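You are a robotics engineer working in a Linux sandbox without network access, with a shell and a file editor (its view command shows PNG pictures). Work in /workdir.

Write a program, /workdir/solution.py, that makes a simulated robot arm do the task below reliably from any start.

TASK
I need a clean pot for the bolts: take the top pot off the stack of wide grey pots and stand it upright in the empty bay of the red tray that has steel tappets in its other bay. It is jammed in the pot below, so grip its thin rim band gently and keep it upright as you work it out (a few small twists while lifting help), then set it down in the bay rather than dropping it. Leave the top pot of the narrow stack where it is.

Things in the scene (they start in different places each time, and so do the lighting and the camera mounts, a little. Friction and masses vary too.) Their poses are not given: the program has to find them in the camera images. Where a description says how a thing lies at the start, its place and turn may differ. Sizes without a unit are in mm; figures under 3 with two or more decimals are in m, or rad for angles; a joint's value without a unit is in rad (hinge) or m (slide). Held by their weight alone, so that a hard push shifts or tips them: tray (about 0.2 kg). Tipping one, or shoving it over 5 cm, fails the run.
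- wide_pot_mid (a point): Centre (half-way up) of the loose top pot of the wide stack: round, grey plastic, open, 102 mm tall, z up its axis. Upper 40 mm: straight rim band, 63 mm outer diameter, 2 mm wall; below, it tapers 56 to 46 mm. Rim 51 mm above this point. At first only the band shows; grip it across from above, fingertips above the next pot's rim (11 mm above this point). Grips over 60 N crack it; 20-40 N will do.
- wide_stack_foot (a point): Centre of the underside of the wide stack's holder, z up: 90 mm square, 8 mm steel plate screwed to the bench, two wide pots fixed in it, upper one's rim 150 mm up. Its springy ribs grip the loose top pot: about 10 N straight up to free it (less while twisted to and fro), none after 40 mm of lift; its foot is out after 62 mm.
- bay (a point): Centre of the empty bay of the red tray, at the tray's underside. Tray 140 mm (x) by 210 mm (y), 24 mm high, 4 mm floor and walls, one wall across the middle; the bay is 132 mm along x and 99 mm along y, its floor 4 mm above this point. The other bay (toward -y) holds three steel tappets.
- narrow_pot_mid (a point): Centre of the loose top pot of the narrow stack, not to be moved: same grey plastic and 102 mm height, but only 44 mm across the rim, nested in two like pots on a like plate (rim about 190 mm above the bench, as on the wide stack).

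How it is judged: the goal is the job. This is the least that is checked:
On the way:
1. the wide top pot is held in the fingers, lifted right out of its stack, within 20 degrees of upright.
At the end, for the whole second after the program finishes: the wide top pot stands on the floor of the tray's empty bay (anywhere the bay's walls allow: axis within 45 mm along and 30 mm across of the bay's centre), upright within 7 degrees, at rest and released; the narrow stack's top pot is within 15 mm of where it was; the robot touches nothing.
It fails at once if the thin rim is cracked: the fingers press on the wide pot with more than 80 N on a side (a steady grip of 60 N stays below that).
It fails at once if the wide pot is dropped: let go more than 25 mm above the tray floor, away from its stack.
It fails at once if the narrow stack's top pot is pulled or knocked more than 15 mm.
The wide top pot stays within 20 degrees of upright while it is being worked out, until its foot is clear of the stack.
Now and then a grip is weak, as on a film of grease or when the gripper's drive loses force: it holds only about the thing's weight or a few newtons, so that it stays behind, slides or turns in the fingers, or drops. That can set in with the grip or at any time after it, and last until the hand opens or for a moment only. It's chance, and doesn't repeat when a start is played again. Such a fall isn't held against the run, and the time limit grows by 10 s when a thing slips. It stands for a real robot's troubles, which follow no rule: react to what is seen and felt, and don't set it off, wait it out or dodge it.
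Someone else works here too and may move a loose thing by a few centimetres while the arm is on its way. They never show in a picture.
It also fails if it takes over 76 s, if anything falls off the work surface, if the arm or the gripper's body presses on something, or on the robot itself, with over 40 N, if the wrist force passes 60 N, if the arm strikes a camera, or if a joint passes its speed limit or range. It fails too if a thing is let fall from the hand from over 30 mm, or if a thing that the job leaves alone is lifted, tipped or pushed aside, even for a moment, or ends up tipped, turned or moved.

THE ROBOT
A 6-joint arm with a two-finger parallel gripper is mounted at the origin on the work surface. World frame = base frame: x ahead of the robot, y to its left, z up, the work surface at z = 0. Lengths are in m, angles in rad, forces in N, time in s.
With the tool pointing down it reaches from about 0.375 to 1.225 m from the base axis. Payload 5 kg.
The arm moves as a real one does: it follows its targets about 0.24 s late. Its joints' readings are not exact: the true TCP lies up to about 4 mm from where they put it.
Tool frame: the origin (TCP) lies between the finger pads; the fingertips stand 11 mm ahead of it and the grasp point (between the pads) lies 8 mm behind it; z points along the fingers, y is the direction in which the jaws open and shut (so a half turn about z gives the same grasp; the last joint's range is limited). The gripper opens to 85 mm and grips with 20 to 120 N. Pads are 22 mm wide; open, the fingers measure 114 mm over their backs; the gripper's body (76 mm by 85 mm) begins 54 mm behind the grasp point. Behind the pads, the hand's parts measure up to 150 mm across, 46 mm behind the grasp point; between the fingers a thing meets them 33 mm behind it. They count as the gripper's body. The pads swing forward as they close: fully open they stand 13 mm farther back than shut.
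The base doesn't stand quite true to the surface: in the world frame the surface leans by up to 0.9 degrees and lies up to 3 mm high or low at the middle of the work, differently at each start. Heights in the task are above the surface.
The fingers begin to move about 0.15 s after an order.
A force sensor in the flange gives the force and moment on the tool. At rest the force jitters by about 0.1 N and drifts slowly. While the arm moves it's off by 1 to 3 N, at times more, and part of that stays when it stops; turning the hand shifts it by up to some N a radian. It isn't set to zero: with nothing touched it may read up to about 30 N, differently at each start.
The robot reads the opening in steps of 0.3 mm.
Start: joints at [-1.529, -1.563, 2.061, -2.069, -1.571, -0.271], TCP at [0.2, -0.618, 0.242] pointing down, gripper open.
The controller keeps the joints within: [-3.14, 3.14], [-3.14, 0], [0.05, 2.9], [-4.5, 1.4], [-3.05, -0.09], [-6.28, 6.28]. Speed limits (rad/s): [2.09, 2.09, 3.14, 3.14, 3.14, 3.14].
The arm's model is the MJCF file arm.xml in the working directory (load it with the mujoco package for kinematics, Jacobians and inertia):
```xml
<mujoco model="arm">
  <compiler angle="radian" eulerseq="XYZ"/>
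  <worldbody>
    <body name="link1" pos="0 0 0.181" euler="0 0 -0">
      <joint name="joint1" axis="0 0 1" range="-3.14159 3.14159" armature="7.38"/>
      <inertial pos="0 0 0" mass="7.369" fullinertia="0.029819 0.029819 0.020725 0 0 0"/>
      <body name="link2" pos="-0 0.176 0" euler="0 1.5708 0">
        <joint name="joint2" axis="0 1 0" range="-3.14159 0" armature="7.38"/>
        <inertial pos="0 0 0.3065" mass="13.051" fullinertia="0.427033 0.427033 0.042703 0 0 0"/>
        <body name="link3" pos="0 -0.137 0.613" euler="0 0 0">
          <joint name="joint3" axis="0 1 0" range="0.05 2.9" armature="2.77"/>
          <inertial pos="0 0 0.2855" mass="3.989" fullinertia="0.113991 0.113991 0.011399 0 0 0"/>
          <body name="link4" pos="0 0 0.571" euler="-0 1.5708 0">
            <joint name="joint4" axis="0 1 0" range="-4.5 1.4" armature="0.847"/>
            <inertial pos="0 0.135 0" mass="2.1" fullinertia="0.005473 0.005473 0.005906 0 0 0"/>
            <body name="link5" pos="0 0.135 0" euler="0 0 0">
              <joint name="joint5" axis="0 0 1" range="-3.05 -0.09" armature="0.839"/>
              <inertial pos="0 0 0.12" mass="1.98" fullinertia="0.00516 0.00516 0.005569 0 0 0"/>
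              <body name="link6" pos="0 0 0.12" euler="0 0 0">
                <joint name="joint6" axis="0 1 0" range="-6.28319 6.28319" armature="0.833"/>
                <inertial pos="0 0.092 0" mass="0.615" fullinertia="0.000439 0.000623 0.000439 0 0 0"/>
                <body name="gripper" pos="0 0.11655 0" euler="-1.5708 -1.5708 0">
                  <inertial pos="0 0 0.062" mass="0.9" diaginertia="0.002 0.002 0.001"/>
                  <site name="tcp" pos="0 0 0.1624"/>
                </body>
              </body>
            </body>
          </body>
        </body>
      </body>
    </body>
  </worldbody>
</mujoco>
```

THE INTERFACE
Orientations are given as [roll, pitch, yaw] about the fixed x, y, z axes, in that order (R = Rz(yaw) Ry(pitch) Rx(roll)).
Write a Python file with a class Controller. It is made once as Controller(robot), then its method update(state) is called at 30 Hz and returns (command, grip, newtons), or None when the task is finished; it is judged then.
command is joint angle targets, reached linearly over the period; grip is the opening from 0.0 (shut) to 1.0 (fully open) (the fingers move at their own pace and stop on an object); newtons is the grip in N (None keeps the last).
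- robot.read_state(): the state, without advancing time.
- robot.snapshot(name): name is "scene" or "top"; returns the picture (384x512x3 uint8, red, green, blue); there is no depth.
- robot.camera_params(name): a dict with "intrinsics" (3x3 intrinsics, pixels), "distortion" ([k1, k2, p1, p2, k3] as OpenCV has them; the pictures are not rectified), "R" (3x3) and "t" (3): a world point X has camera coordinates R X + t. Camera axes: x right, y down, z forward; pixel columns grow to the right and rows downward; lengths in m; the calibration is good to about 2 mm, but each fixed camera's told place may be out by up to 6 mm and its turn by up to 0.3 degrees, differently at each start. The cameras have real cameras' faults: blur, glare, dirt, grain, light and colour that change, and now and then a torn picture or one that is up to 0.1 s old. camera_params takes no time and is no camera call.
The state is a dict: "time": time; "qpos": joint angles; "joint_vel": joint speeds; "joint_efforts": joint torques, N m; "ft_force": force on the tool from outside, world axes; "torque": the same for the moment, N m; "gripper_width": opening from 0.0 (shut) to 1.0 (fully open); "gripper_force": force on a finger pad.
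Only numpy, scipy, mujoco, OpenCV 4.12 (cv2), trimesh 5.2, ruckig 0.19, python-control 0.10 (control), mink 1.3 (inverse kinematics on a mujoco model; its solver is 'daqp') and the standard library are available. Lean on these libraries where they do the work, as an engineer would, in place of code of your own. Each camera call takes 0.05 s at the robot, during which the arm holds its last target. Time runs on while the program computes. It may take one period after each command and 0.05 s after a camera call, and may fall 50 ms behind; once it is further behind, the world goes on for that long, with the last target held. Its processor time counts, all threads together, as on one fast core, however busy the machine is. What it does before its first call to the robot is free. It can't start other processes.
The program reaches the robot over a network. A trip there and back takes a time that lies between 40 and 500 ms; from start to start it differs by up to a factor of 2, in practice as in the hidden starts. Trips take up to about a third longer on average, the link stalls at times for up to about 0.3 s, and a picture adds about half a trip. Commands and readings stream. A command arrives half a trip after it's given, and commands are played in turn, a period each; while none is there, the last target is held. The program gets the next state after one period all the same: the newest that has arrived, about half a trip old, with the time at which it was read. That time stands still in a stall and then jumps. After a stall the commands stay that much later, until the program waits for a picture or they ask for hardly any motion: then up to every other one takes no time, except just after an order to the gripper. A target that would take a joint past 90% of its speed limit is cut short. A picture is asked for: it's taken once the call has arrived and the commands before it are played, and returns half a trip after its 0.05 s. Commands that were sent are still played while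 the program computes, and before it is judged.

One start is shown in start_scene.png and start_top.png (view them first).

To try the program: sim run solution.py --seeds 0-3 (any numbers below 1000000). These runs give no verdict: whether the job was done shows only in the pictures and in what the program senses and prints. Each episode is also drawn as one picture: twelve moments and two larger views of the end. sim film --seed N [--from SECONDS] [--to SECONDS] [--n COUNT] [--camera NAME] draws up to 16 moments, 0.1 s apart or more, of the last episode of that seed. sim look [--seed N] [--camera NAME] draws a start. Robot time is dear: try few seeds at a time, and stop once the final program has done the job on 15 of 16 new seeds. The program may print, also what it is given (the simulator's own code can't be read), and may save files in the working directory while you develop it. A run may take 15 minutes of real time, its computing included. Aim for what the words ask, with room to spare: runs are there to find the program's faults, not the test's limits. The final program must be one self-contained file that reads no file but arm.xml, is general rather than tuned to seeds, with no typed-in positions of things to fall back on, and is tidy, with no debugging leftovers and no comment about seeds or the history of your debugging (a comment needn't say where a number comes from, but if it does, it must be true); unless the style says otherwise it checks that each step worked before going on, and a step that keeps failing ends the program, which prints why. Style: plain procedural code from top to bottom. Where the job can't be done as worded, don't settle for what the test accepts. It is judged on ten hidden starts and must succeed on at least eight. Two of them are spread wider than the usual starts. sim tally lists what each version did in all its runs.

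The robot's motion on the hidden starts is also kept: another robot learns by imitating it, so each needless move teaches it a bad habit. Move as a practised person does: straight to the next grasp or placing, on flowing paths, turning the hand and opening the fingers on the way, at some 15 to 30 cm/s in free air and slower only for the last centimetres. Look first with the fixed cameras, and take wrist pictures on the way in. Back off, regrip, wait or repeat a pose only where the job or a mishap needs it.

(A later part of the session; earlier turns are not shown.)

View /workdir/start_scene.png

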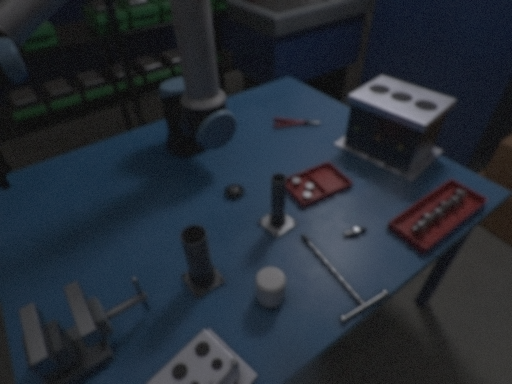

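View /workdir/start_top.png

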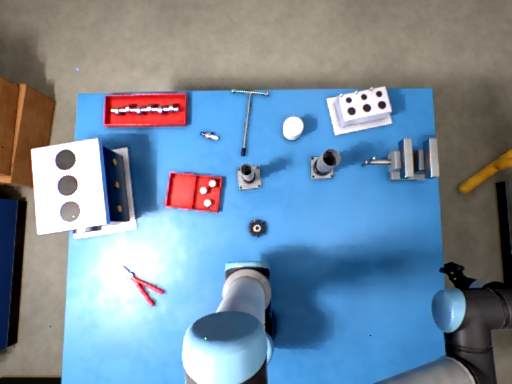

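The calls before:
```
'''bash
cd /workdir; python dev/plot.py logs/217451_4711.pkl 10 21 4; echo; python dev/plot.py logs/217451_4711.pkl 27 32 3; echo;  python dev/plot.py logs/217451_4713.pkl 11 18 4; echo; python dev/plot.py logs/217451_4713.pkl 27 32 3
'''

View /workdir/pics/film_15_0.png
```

```text
10.01 [  452.3   317.5   173.8] [    0.0    -0.0     0.0] F [   -1.3     1.8    -0.5] T [   -8.7     0.1     1.7] g0.90 w83.4 gf0.0
10.15 [  452.3   317.5   173.8] [    0.0    -0.0     0.0] F [   -1.4     1.8    -0.2] T [   -8.7    -0.5     1.3] g0.87 w81.1 gf0.0
10.26 [  452.3   317.5   173.8] [    0.0     0.0     0.0] F [   -1.7     1.9    -0.5] T [   -8.6    -0.7     1.1] g0.84 w79.4 gf0.0
10.42 [  452.3   317.5   173.8] [    0.0    -0.0     0.0] F [   -1.5     2.1    -0.7] T [   -8.6    -0.6     1.6] g0.82 w76.6 gf0.0
10.53 [  452.3   317.5   173.8] [   -0.0    -0.0    -0.0] F [   -1.4     1.8    -0.2] T [   -7.7    -0.2     1.4] g0.79 w74.9 gf0.0
10.68 [  452.3   317.5   173.8] [    0.0    -0.0     0.0] F [   -1.6     1.8    -0.5] T [   -8.3    -0.8     0.8] g0.76 w72.4 gf0.0
10.81 [  452.3   317.5   173.8] [    0.0    -0.0     0.0] F [   -1.4     1.8    -0.5] T [   -8.6    -0.1     1.3] g0.74 w70.1 gf0.0
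10.95 [  452.3   317.5   173.8] [   -0.2    -0.2     0.0] F [   -2.1    19.0   -16.7] T [ -523.5   -26.3    -2.1] g0.71 w67.6 gf8.4
11.07 [  452.3   317.5   173.8] [   -0.3    -0.4     0.2] F [   -1.9    21.2   -19.7] T [ -602.2   -14.2    -5.0] g0.68 w65.9 gf9.8
11.22 [  452.3   317.5   173.8] [   -0.4    -0.5     0.3] F [   -3.1    30.7   -28.8] T [ -878.6   -38.6    -3.6] g0.65 w64.2 gf14.4
11.35 [  452.3   317.5   173.8] [   -0.4    -0.5     0.3] F [   -2.8    30.5   -29.4] T [ -876.8   -41.4    -3.0] g0.63 w63.9 gf14.4
11.47 [  452.3   317.5   173.8] [   -0.4    -0.5     0.3] F [   -3.1    30.7   -29.5] T [ -876.1   -42.2    -3.3] g0.60 w63.9 gf14.4
11.62 [  452.3   317.5   173.8] [   -0.4    -0.5     0.3] F [   -3.0    30.7   -29.3] T [ -877.0   -42.0    -3.1] g0.00 w63.9 gf14.4
11.75 [  452.3   317.5   173.8] [   -0.4    -0.5     0.3] F [   -2.6    30.6   -29.6] T [ -876.6   -42.5    -3.1] g0.00 w63.9 gf14.4
11.87 [  452.3   317.5   173.8] [   -0.4    -0.5     0.3] F [   -2.8    30.9   -29.8] T [ -876.9   -41.3    -2.8] g0.00 w63.9 gf14.4
12.02 [  452.3   317.5   173.8] [   -0.4    -0.5     0.3] F [   -2.8    30.3   -29.3] T [ -877.0   -42.0    -2.7] g0.00 w63.9 gf14.4
12.14 [  452.3   317.5   173.8] [   -0.4    -0.5     0.3] F [   -2.9    30.5   -29.4] T [ -876.6   -41.8    -3.4] g0.00 w63.9 gf14.4
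12.28 [  452.3   317.5   173.8] [   -0.4    -0.5     0.3] F [   -2.4    30.7   -29.4] T [ -877.1   -41.3    -3.2] g0.00 w63.9 gf14.4
12.39 [  452.3   317.5   173.8] [   -0.4    -0.5     0.3] F [   -2.6    30.3   -29.6] T [ -877.0   -41.6    -2.5] g0.00 w63.9 gf14.4
12.54 [  452.1   317.4   173.8] [   -0.2    -0.4     0.3] F [   -2.7    30.7   -29.4] T [ -877.0   -41.5    -2.7] g0.00 w63.9 gf14.4
12.68 [  450.9   316.4   173.8] [    1.0     0.7     0.3] F [   -2.8    30.5   -29.5] T [ -876.7   -41.8    -2.9] g0.00 w63.9 gf14.4
12.82 [  450.7   316.2   173.8] [    1.2     0.8     0.3] F [   -2.8    30.6   -29.2] T [ -877.1   -41.4    -3.0] g0.00 w63.9 gf14.4
12.95 [  450.7   316.2   173.8] [    1.1     0.7     0.4] F [   -2.9    30.5   -29.8] T [ -872.3   -40.7    -3.2] g0.00 w63.9 gf14.3
13.07 [  450.7   316.2   173.8] [    0.7     0.3     0.5] F [   -1.6    28.7   -29.9] T [ -836.6   -16.0    -4.7] g0.00 w62.5 gf13.6
13.22 [  450.7   316.2   173.8] [    0.4     0.0     0.5] F [   -1.3    14.1   -17.4] T [ -395.9     1.8    -3.9] g0.00 w61.9 gf17.6
13.35 [  450.7   316.2   173.8] [    0.3    -0.0     0.5] F [   -1.8    11.9   -16.1] T [ -331.0   -12.2     4.6] g0.00 w61.9 gf18.1
13.48 [  450.7   316.2   173.8] [    0.3    -0.1     0.5] F [   -2.4    11.4   -15.5] T [ -315.7   -16.7     7.6] g0.00 w61.9 gf18.0
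13.62 [  450.7   316.2   173.8] [    0.2    -0.1     0.5] F [   -2.2    11.0   -15.5] T [ -309.1   -17.2     7.9] g0.00 w61.9 gf18.1
13.75 [  450.2   315.8   173.8] [    0.7     0.4     0.5] F [   -2.4    11.4   -15.4] T [ -307.7   -17.4     8.0] g0.00 w61.9 gf18.1
13.88 [  450.0   315.6   173.8] [    1.0     0.5     0.5] F [   -1.9    11.0   -14.9] T [ -307.3   -18.1     8.2] g0.00 w61.9 gf18.1
14.02 [  450.0   315.6   173.8] [    0.9     0.5     0.5] F [   -2.2    11.1   -15.5] T [ -305.4   -19.3     8.1] g0.00 w61.9 gf18.1
14.14 [  450.0   315.6   173.8] [    0.9     0.5     0.6] F [   -1.8     6.4   -11.2] T [ -173.9    -7.8     3.3] g0.00 w61.9 gf19.0
14.28 [  450.0   315.6   173.8] [    0.7     0.3     0.6] F [   -1.6     1.5    -7.6] T [  -24.1    -2.5     3.3] g0.00 w61.9 gf20.1
14.41 [  450.0   315.6   173.8] [    0.5     0.2     0.6] F [   -3.6     3.6   -10.1] T [  -84.4   -50.5   -10.3] g0.00 w61.9 gf20.3
14.54 [  450.0   315.6   173.8] [    0.4     0.2     0.6] F [   -3.2     3.3    -9.7] T [  -72.4   -51.4   -11.0] g0.00 w61.9 gf20.3
14.66 [  450.0   315.6   173.8] [    0.4     0.2     0.6] F [   -3.6     3.3    -9.6] T [  -69.4   -51.7   -10.6] g0.00 w61.9 gf20.3
14.81 [  449.9   315.6   173.8] [    0.5     0.3     0.6] F [   -3.2     2.7    -9.6] T [  -67.0   -52.0   -11.0] g0.00 w61.9 gf20.3
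14.95 [  449.9   315.5   173.8] [    0.5     0.3     0.6] F [   -3.5     3.1    -9.3] T [  -67.5   -52.4   -11.0] g0.00 w61.9 gf20.3
15.07 [  449.9   315.5   173.8] [    0.5     0.3     0.6] F [   -3.3     3.0    -9.6] T [  -66.6   -52.5   -10.9] g0.00 w61.9 gf20.3
15.22 [  449.9   315.5   173.8] [    0.5     0.3     0.6] F [   -3.7     2.9    -9.4] T [  -65.3   -61.7    -4.5] g0.00 w61.9 gf20.3
15.32 [  449.9   315.5   173.8] [    0.4     0.2     0.6] F [   -4.0     2.7    -9.5] T [  -58.3   -69.5     3.3] g0.00 w61.9 gf20.3
15.48 [  449.9   315.5   173.8] [    0.4     0.2     0.6] F [   -4.4     2.6    -9.5] T [  -51.5   -71.2     3.5] g0.00 w61.9 gf20.3
15.60 [  449.9   315.5   173.8] [    0.4     0.2     0.6] F [   -3.7     2.9    -9.6] T [  -49.9   -71.2     3.8] g0.00 w61.9 gf20.3
15.74 [  449.9   315.5   173.8] [    0.4     0.2     0.6] F [   -4.0     2.5    -9.3] T [  -48.2   -71.2     3.4] g0.00 w61.9 gf20.3
15.88 [  449.9   315.5   173.8] [    0.5     0.3     0.6] F [   -4.0     2.5    -9.6] T [  -48.3   -71.0     3.9] g0.00 w61.9 gf20.3
16.01 [  449.9   315.5   173.8] [    0.5     0.3     0.6] F [   -4.1     2.3    -9.3] T [  -48.4   -71.4     3.7] g0.00 w61.9 gf20.3
16.15 [  449.9   315.5   173.8] [    0.5     0.3     0.6] F [   -4.0     2.5    -9.2] T [  -46.4   -71.5     3.2] g0.00 w61.9 gf20.3
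16.26 [  449.9   315.5   173.8] [    0.5     0.3     0.6] F [   -4.1     1.6    -8.8] T [  -32.8   -71.5     4.1] g0.00 w61.9 gf20.3
16.40 [  449.9   315.5   173.8] [    0.5     0.3     0.6] F [   -4.1     1.8    -8.4] T [  -21.5   -71.5     3.5] g0.00 w61.9 gf20.2
16.52 [  449.9   315.5   173.8] [    0.5     0.3     0.6] F [   -4.3     1.3    -8.8] T [  -17.3   -71.9     4.5] g0.00 w61.9 gf20.2
16.67 [  449.9   315.5   173.8] [    0.5     0.3     0.6] F [   -4.0     1.4    -8.5] T [  -16.3   -71.6     4.6] g0.00 w61.9 gf20.2
17.58 [  449.9   315.5   174.5] [    0.4     0.3    -0.1] F [   -4.3     1.5    -8.7] T [  -17.7   -72.7     4.9] g0.00 w61.9 gf20.2
17.72 [  449.9   315.5   177.5] [    0.4     0.3    -3.1] F [   -4.8     1.3    -8.3] T [  -17.3   -73.2     4.4] g0.00 w61.9 gf20.2
17.86 [  449.9   315.5   180.5] [    0.5     0.3    -6.1] F [   -4.7     2.3    -9.9] T [  -54.4   -85.4     5.2] g0.00 w61.6 gf30.4
17.99 [  449.9   315.5   183.5] [    0.3     0.2    -8.9] F [   -2.4    -1.3    -0.5] T [   64.9   -17.1    12.3] g0.00 w61.6 gf32.5
18.12 [  449.9   315.5   186.5] [   -0.3    -0.1   -11.2] F [    0.2    -3.1    14.0] T [  122.3    56.9    17.3] g0.00 w61.6 gf35.9
18.25 [  449.9   315.5   189.5] [   -0.6    -0.2   -12.1] F [    0.5    -1.8    16.7] T [  129.3    72.5    -9.9] g0.00 w61.6 gf36.8
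18.37 [  449.9   315.5   192.5] [   -0.6    -0.2   -12.6] F [    1.1    -1.8    15.0] T [  113.9    81.5   -19.5] g0.00 w61.6 gf36.9
18.52 [  449.9   315.5   195.5] [   -0.6    -0.2   -12.2] F [    0.3    -1.9    14.5] T [  110.9    56.4     1.0] g0.00 w61.6 gf36.9
18.66 [  449.9   315.5   198.5] [   -0.5    -0.2   -12.1] F [    0.0    -2.1    13.5] T [  102.1    48.2    19.0] g0.00 w61.6 gf37.2
18.78 [  449.9   315.5   201.5] [   -0.4    -0.2   -12.2] F [   -0.5    -1.7    11.0] T [   94.9    52.1    13.8] g0.00 w61.6 gf37.3
18.91 [  449.9   315.5   204.5] [   -0.4    -0.2   -12.3] F [    0.8    -0.7     9.9] T [   62.2    62.0    -3.8] g0.00 w61.6 gf37.5
19.04 [  449.9   315.5   207.5] [   -0.3    -0.2   -12.2] F [    0.2     1.0     7.9] T [   28.8    54.6    -9.3] g0.00 w61.6 gf37.7
19.18 [  449.9   315.5   210.5] [   -0.3    -0.2   -12.0] F [   -0.4     1.4     6.6] T [   16.0    45.3    -0.8] g0.00 w61.6 gf37.8
19.32 [  449.9   315.5   213.5] [   -0.2    -0.1   -11.9] F [   -0.2     1.6     5.4] T [    7.6    42.0     5.6] g0.00 w61.6 gf37.9
19.45 [  449.9   315.5   216.5] [   -0.1    -0.1   -11.8] F [   -1.0     1.5     3.4] T [    1.2    41.6     3.5] g0.00 w61.6 gf38.1
19.57 [  449.9   315.5   218.1] [   -0.1    -0.1   -10.7] F [   -0.2     1.7     2.4] T [  -11.4    39.0     0.2] g0.00 w61.6 gf38.2
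19.73 [  449.9   315.5   221.7] [   -0.1    -0.1   -10.7] F [   -0.8     2.4     1.3] T [  -29.5    33.0     0.8] g0.00 w61.6 gf38.3
19.86 [  449.9   315.5   234.1] [   -0.0    -0.1   -20.0] F [   -0.7     2.2     1.3] T [  -23.8    20.6     1.3] g0.00 w61.6 gf38.4
19.98 [  449.9   315.5   253.0] [   -0.0    -0.0   -36.5] F [   -1.0     2.1     1.0] T [  -15.3    12.3     0.6] g0.00 w61.6 gf38.4
20.12 [  449.9   315.5   273.0] [   -0.1    -0.0   -54.1] F [   -1.6     1.7     1.2] T [   -8.7    -0.5     0.6] g0.00 w61.6 gf38.4
20.26 [  449.9   315.3   292.9] [   -0.1     0.1   -67.2] F [   -1.3     1.4     1.6] T [   -8.9    -0.5     1.2] g0.00 w61.6 gf38.4
20.38 [  449.8   310.0   309.9] [    0.0     5.5   -71.9] F [   -1.2     1.3     1.5] T [   -8.4     0.7     1.4] g0.00 w61.6 gf38.4
20.52 [  449.5   289.4   318.5] [    0.5    26.1   -62.8] F [   -1.8     2.5     0.9] T [   -8.4    -1.0     1.0] g0.00 w61.6 gf38.4
20.65 [  449.0   256.1   320.0] [    1.1    59.4   -45.0] F [   -1.1     1.5     1.2] T [   -7.2    -1.3     0.9] g0.00 w61.6 gf38.4
20.79 [  448.6   220.1   320.0] [    1.6    93.3   -25.1] F [   -1.7     1.7     0.7] T [   -0.6    -9.4     1.6] g0.00 w61.6 gf38.4
20.92 [  448.1   184.1   320.0] [    2.1   119.8   -11.4] F [   -2.9     1.4     1.2] T [    3.3   -15.4     1.0] g0.00 w61.6 gf38.4

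27.21 [  441.6  -285.8   103.1] [   -0.0     0.0     4.1] F [    0.4    -1.1     0.5] T [    6.0    -2.4    -1.3] g0.00 w61.6 gf38.4
27.32 [  441.6  -285.8   102.3] [   -0.0     0.0     4.5] F [    0.2    -1.6     0.6] T [    5.8    -2.6    -0.8] g0.00 w61.6 gf38.4
27.41 [  441.6  -285.8   101.5] [   -0.0     0.0     5.0] F [    0.6    -1.5    -0.1] T [    6.5    -2.8    -1.1] g0.00 w61.6 gf38.4
27.52 [  441.6  -285.8   100.7] [   -0.0     0.0     5.3] F [   -0.1    -1.8     0.0] T [    6.6    -2.1    -1.1] g0.00 w61.6 gf38.4
27.61 [  441.6  -285.8    99.9] [   -0.0     0.0     5.5] F [    0.3    -1.3     0.1] T [    5.6    -2.6    -1.7] g0.00 w61.6 gf38.4
27.71 [  441.6  -285.8    99.1] [   -0.0     0.0     5.5] F [    0.2    -1.1    -0.1] T [    6.3    -2.6    -0.9] g0.00 w61.6 gf38.4
27.80 [  441.6  -285.8    98.3] [   -0.0     0.0     5.6] F [    0.3    -1.4     0.1] T [    4.3    -2.4    -0.5] g0.00 w61.6 gf38.4
27.90 [  441.6  -285.8    97.5] [   -0.0     0.0     5.6] F [    0.6    -1.2     0.2] T [    5.4    -2.9    -1.0] g0.00 w61.6 gf38.4
28.01 [  441.6  -285.8    96.7] [   -0.0     0.0     5.5] F [    0.8    -1.1     0.2] T [    4.0    -2.6    -0.6] g0.00 w61.6 gf38.4
28.12 [  441.6  -285.8    95.9] [   -0.0     0.0     5.5] F [    0.3    -1.0     0.0] T [    5.1    -2.3    -0.7] g0.00 w61.6 gf38.4
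28.21 [  441.6  -285.8    95.1] [   -0.0     0.0     5.5] F [   -0.1    -1.4     0.4] T [    6.0    -2.3    -1.2] g0.00 w61.6 gf38.4
28.30 [  441.6  -285.8    94.3] [   -0.0     0.0     5.6] F [   -0.0    -1.3     0.1] T [    5.4    -2.9    -1.2] g0.00 w61.6 gf38.4
28.41 [  441.6  -285.8    93.5] [   -0.0     0.0     5.5] F [    0.5    -1.6    -0.1] T [    5.5    -2.2    -0.7] g0.00 w61.6 gf38.4
28.42 [  441.6  -285.8    92.7] [   -0.0     0.0     6.3] F [    0.1    -1.0    -0.3] T [    6.5    -2.3    -1.0] g0.00 w61.6 gf38.4
28.42 [  441.6  -285.8    91.9] [   -0.0     0.0     7.1] F [    0.1    -1.0    -0.3] T [    6.5    -2.3    -1.0] g0.00 w61.6 gf38.4
28.71 [  441.6  -285.8    91.1] [   -0.0     0.0     5.5] F [    0.1    -1.7     0.5] T [    6.8    -3.1    -1.5] g0.00 w61.6 gf38.4
28.81 [  441.6  -285.8    90.3] [   -0.0     0.0     5.5] F [   -0.1    -1.6    -0.1] T [    6.3    -3.7    -1.0] g0.00 w61.6 gf38.4
28.92 [  441.6  -285.8    89.5] [   -0.0     0.0     5.6] F [    0.6    -1.2     0.4] T [    5.8    -3.4    -1.6] g0.00 w61.6 gf38.4
29.02 [  441.6  -285.8    88.7] [   -0.0     0.0     5.7] F [    0.1    -1.8    -0.4] T [    5.2    -2.8    -1.3] g0.00 w61.6 gf38.4
29.12 [  441.6  -285.8    87.9] [   -0.0     0.0     5.8] F [    0.6    -1.8     0.2] T [    5.3    -0.9    -1.3] g0.00 w61.6 gf38.4
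29.22 [  441.6  -285.8    87.1] [   -0.0     0.0     5.8] F [    0.8    -1.7     0.8] T [    5.1    -1.3    -1.0] g0.00 w61.6 gf38.4
29.31 [  441.6  -285.8    86.3] [   -0.0     0.0     5.9] F [    0.4    -1.3    -0.0] T [    5.8    -1.0    -1.0] g0.00 w61.6 gf38.4
29.42 [  441.6  -285.8    85.5] [   -0.0     0.0     5.9] F [    0.6    -1.7    -0.0] T [    5.6    -2.2    -1.1] g0.00 w61.6 gf38.4
29.52 [  441.6  -285.8    84.7] [   -0.0     0.0     5.9] F [   -0.1    -1.1     0.2] T [    5.4    -2.1    -1.1] g0.00 w61.6 gf38.4
29.62 [  441.6  -285.8    83.9] [   -0.0     0.0     5.9] F [    0.1    -0.9     0.7] T [    5.5    -1.9    -1.4] g0.00 w61.6 gf38.4

11.03 [  624.6   328.8   172.2] [   -0.4    -0.5     0.7] F [    0.3    27.6   -29.2] T [ -859.3   -22.7   -10.9] g0.67 w72.1 gf14.0
11.18 [  624.6   328.8   172.2] [   -0.4    -0.5     0.7] F [   -0.0    27.9   -29.4] T [ -859.7   -22.6   -11.2] g0.64 w72.1 gf14.0
11.31 [  624.6   328.8   172.2] [   -0.4    -0.5     0.7] F [    0.0    27.8   -29.8] T [ -859.8   -22.4   -10.8] g0.61 w72.1 gf14.0
11.43 [  624.6   328.8   172.2] [   -0.4    -0.5     0.7] F [   -0.1    28.1   -29.3] T [ -859.8   -22.6   -11.7] g0.00 w72.1 gf14.0
11.57 [  624.6   328.8   172.2] [   -0.4    -0.5     0.7] F [    0.3    27.8   -29.4] T [ -859.8   -22.0   -11.4] g0.00 w72.1 gf14.0
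11.71 [  624.6   328.8   172.2] [   -0.4    -0.5     0.7] F [    0.1    27.7   -29.4] T [ -859.5   -21.8   -11.8] g0.00 w72.1 gf14.0
11.84 [  624.6   328.8   172.2] [   -0.4    -0.5     0.7] F [   -0.2    27.6   -29.1] T [ -859.8   -22.4   -11.3] g0.00 w72.1 gf14.0
11.97 [  624.6   328.8   172.2] [   -0.4    -0.5     0.7] F [    0.2    27.5   -29.4] T [ -859.9   -22.5   -11.6] g0.00 w72.1 gf14.0
12.11 [  624.6   328.8   172.2] [   -0.4    -0.5     0.7] F [   -0.2    27.7   -29.1] T [ -859.5   -22.4   -11.0] g0.00 w72.1 gf14.0
12.24 [  624.6   328.8   172.2] [   -0.4    -0.5     0.7] F [    0.0    27.7   -29.3] T [ -859.3   -22.0   -11.0] g0.00 w72.1 gf14.0
12.38 [  624.6   328.8   172.2] [   -0.4    -0.5     0.7] F [   -0.2    27.6   -29.2] T [ -860.0   -22.4   -10.8] g0.00 w72.1 gf14.0
12.51 [  623.8   328.2   172.2] [    0.5     0.0     0.7] F [   -0.1    27.9   -29.5] T [ -860.0   -22.3   -11.9] g0.00 w72.1 gf14.0
12.63 [  623.0   327.7   172.2] [    1.3     0.6     0.7] F [    0.3    27.8   -29.2] T [ -859.7   -22.5   -11.5] g0.00 w72.1 gf14.0
12.76 [  623.0   327.7   172.2] [    1.3     0.6     0.7] F [    0.1    27.9   -29.6] T [ -856.7   -21.7   -11.5] g0.00 w72.1 gf14.0
12.90 [  623.0   327.7   172.2] [    0.8     0.2     0.7] F [    1.0    27.6   -29.0] T [ -856.9    15.8   -16.6] g0.00 w70.7 gf14.0
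13.03 [  623.0   327.7   172.2] [    0.1    -0.3     0.8] F [    1.0    27.0   -30.2] T [ -850.9     4.5   -14.1] g0.00 w69.3 gf13.8
13.17 [  623.0   327.7   172.2] [   -0.1    -0.4     0.8] F [    0.9    27.4   -30.8] T [ -853.1     5.1   -14.5] g0.00 w68.7 gf13.9
13.31 [  623.0   327.7   172.2] [   -0.2    -0.5     0.9] F [    0.8    27.4   -30.5] T [ -851.5     3.4   -14.7] g0.00 w68.4 gf13.8
13.44 [  623.0   327.7   172.2] [   -0.2    -0.5     0.9] F [    0.9    27.3   -30.8] T [ -850.6     2.7   -14.0] g0.00 w68.4 gf13.8
13.57 [  622.5   327.4   172.2] [    0.2    -0.3     0.8] F [    1.0    28.0   -30.2] T [ -862.0     9.8   -15.2] g0.00 w68.4 gf14.1
13.70 [  621.3   326.6   172.2] [    1.4     0.5     0.8] F [    1.1    28.0   -30.1] T [ -860.5     9.0   -16.0] g0.00 w68.4 gf14.1
13.84 [  621.3   326.6   172.2] [    1.4     0.5     0.8] F [    0.8    27.6   -30.1] T [ -857.4     9.3   -15.4] g0.00 w68.4 gf14.0
13.97 [  621.3   326.6   172.2] [    1.1     0.3     0.8] F [    1.1    27.4   -27.1] T [ -845.7    20.9   -16.7] g0.00 w67.3 gf14.3
14.10 [  621.3   326.6   172.2] [    0.3    -0.2     0.8] F [    1.1    27.3   -30.9] T [ -856.1     9.7   -14.4] g0.00 w65.9 gf14.0
14.24 [  621.3   326.6   172.2] [   -0.0    -0.4     0.9] F [    0.7    27.2   -30.9] T [ -856.4     6.9   -15.0] g0.00 w65.0 gf14.0
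14.37 [  621.3   326.6   172.2] [   -0.2    -0.5     0.8] F [    0.7    27.4   -30.3] T [ -862.1    10.8   -14.8] g0.00 w64.4 gf14.1
14.50 [  621.3   326.6   172.2] [   -0.2    -0.5     0.9] F [    1.1    27.8   -30.6] T [ -861.7    10.2   -14.9] g0.00 w64.4 gf14.1
14.64 [  621.1   326.5   172.2] [   -0.1    -0.4     0.9] F [    0.6    27.4   -30.6] T [ -861.4    10.1   -14.6] g0.00 w64.4 gf14.1
14.78 [  619.8   325.6   172.2] [    1.3     0.5     0.9] F [    1.0    27.7   -31.0] T [ -861.3    10.3   -14.6] g0.00 w64.4 gf14.1
14.90 [  619.6   325.5   172.2] [    1.5     0.6     0.9] F [    0.7    27.3   -30.8] T [ -861.0    10.1   -14.7] g0.00 w64.4 gf14.1
15.04 [  619.6   325.5   172.2] [    1.2     0.4     0.8] F [    1.3    28.4   -29.5] T [ -874.7    23.9   -16.5] g0.00 w63.9 gf14.5
15.16 [  619.6   325.5   172.2] [    0.6    -0.0     0.8] F [    0.4    23.4   -27.7] T [ -727.1    15.9   -11.8] g0.00 w62.5 gf15.1
15.31 [  619.6   325.5   172.2] [    0.4    -0.1     0.9] F [    1.0    13.3   -20.4] T [ -448.9    20.3    -6.6] g0.00 w62.5 gf16.8
15.44 [  619.6   325.5   172.2] [    0.4    -0.2     0.9] F [    0.7    11.4   -19.6] T [ -397.2    17.2    -5.8] g0.00 w62.5 gf17.1
15.57 [  619.6   325.5   172.2] [    0.4    -0.2     0.9] F [    0.4    11.2   -19.0] T [ -383.6    17.4    -4.7] g0.00 w62.5 gf17.2
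15.71 [  619.6   325.5   172.2] [    0.4    -0.1     0.9] F [    0.8    10.8   -18.8] T [ -378.8    16.8    -4.8] g0.00 w62.5 gf17.2
15.84 [  618.8   325.0   172.2] [    1.2     0.4     0.9] F [    0.8    11.0   -19.1] T [ -377.3    16.6    -4.2] g0.00 w62.5 gf17.2
15.97 [  618.7   324.9   172.2] [    1.3     0.4     0.9] F [    0.5    11.0   -18.7] T [ -377.1    16.4    -4.7] g0.00 w62.5 gf17.2
16.11 [  618.7   324.9   172.2] [    1.2     0.4     0.9] F [    0.6     9.8   -18.2] T [ -334.1    15.3    -3.5] g0.00 w62.5 gf17.4
16.23 [  618.7   324.9   172.2] [    1.0     0.3     1.0] F [    0.8     2.7   -13.6] T [ -142.3    15.3     3.4] g0.00 w62.2 gf18.6
16.38 [  618.7   324.9   172.2] [    0.9     0.2     1.0] F [    0.8     2.1   -12.5] T [ -115.6     8.4    -5.4] g0.00 w62.2 gf19.3
16.51 [  618.7   324.9   172.2] [    0.6     0.1     1.0] F [    0.3     6.2   -16.4] T [ -215.5    -1.6     2.2] g0.00 w62.2 gf19.7
16.63 [  618.7   324.9   172.2] [    0.6     0.0     1.0] F [   -0.2     6.3   -16.4] T [ -214.0    -0.4     3.6] g0.00 w62.2 gf19.7
16.77 [  618.7   324.9   172.2] [    0.6     0.0     1.0] F [    0.3     5.8   -16.0] T [ -212.5    -0.2     3.7] g0.00 w62.2 gf19.7
17.70 [  618.7   324.9   175.2] [    0.6     0.0    -2.0] F [    0.3     6.2   -15.6] T [ -212.9    -0.2     4.3] g0.00 w62.2 gf19.7
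17.83 [  618.7   324.9   178.2] [    0.6     0.0    -4.9] F [   -0.3     6.1   -17.2] T [ -243.1   -14.0    -2.5] g0.00 w61.9 gf29.3
17.97 [  618.7   324.9   181.2] [    0.5    -0.0    -7.8] F [    2.0     1.8    -6.8] T [  -97.6    46.2    24.1] g0.00 w61.9 gf30.9

27.05 [  551.8   -37.4    95.1] [   -0.0     0.0     3.8] F [    0.7     0.3     0.1] T [    0.8     4.5    -1.3] g0.00 w61.6 gf37.8
27.16 [  551.8   -37.4    94.3] [   -0.0     0.0     3.7] F [    0.5     0.1     0.0] T [   -0.6     5.3    -0.7] g0.00 w61.6 gf37.8
27.25 [  551.8   -37.4    93.5] [   -0.0     0.0     3.8] F [    0.6     0.1    -0.1] T [   -0.2     4.9    -1.5] g0.00 w61.6 gf37.8
27.36 [  551.8   -37.4    92.7] [   -0.0     0.0     3.7] F [    0.1     0.3     0.5] T [    0.6     5.4    -1.2] g0.00 w61.6 gf37.8
27.45 [  551.8   -37.4    91.9] [   -0.0     0.0     3.8] F [    0.6     0.5     0.1] T [   -0.7     4.8    -1.5] g0.00 w61.6 gf37.8
27.55 [  551.8   -37.4    91.1] [   -0.0     0.0     3.8] F [    0.8     0.6    -0.3] T [   -0.8     4.8    -1.3] g0.00 w61.6 gf37.8
27.66 [  551.8   -37.4    90.3] [   -0.0     0.0     3.7] F [    0.6     0.2    -0.3] T [   -0.3     4.7    -1.2] g0.00 w61.6 gf37.8
27.75 [  551.8   -37.4    89.5] [   -0.0     0.0     3.8] F [    0.1     0.1    -0.1] T [   -0.4     5.3    -0.6] g0.00 w61.6 gf37.8
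27.85 [  551.8   -37.4    88.7] [   -0.0     0.0     3.8] F [    0.8     0.5    -0.3] T [   -0.6     5.0    -1.5] g0.00 w61.6 gf37.8
27.94 [  551.8   -37.4    87.9] [   -0.0     0.0     3.9] F [    0.3     0.4     0.1] T [   -0.4     4.9    -1.2] g0.00 w61.6 gf37.8
28.06 [  551.8   -37.4    87.1] [   -0.0     0.0     3.7] F [    0.5     0.3     0.2] T [    0.1     4.8    -0.7] g0.00 w61.6 gf37.8
28.16 [  551.8   -37.4    86.3] [   -0.0     0.0     3.7] F [    0.7     0.3     0.5] T [   -0.5     5.0    -0.5] g0.00 w61.6 gf37.8
28.26 [  551.8   -37.4    85.5] [   -0.0     0.0     3.7] F [    0.5     0.1    -0.2] T [   -0.5     4.5    -1.0] g0.00 w61.6 gf37.8
28.36 [  551.8   -37.4    84.7] [   -0.0     0.0     3.7] F [    0.5     0.4    -0.1] T [   -0.4     5.0    -1.0] g0.00 w61.6 gf37.8
28.46 [  551.8   -37.4    83.9] [   -0.0     0.0     3.7] F [    0.6    -0.2    -0.1] T [    0.1     5.3    -1.1] g0.00 w61.6 gf37.8
28.55 [  551.8   -37.4    83.1] [   -0.0     0.0     3.8] F [    0.6     0.2    -0.3] T [    0.0     4.4    -1.8] g0.00 w61.6 gf37.8
28.66 [  551.8   -37.4    82.3] [   -0.0     0.0     3.8] F [    1.0    -0.2    -1.7] T [   -5.1     2.6    -1.4] g0.00 w61.6 gf38.0
28.75 [  551.8   -37.4    82.3] [    0.3    -0.2     3.6] F [   -0.6     4.6   -17.6] T [ -201.2   -33.0    -1.4] g0.00 w61.6 gf39.3
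28.86 [  551.8   -37.4    82.3] [    0.8    -0.4     3.4] F [   -1.7     7.7   -32.1] T [ -329.4   -72.3    -2.6] g0.00 w61.6 gf40.5
28.94 [  551.8   -37.4    82.3] [    1.3    -0.6     3.3] F [   -2.8    10.8   -43.4] T [ -428.4  -101.3    -3.1] g0.00 w61.6 gf41.6
29.06 [  551.8   -37.4    82.3] [    1.9    -0.7     3.0] F [   -3.7    10.7   -52.1] T [ -423.7  -138.1    -7.2] g0.00 w61.6 gf42.6
```

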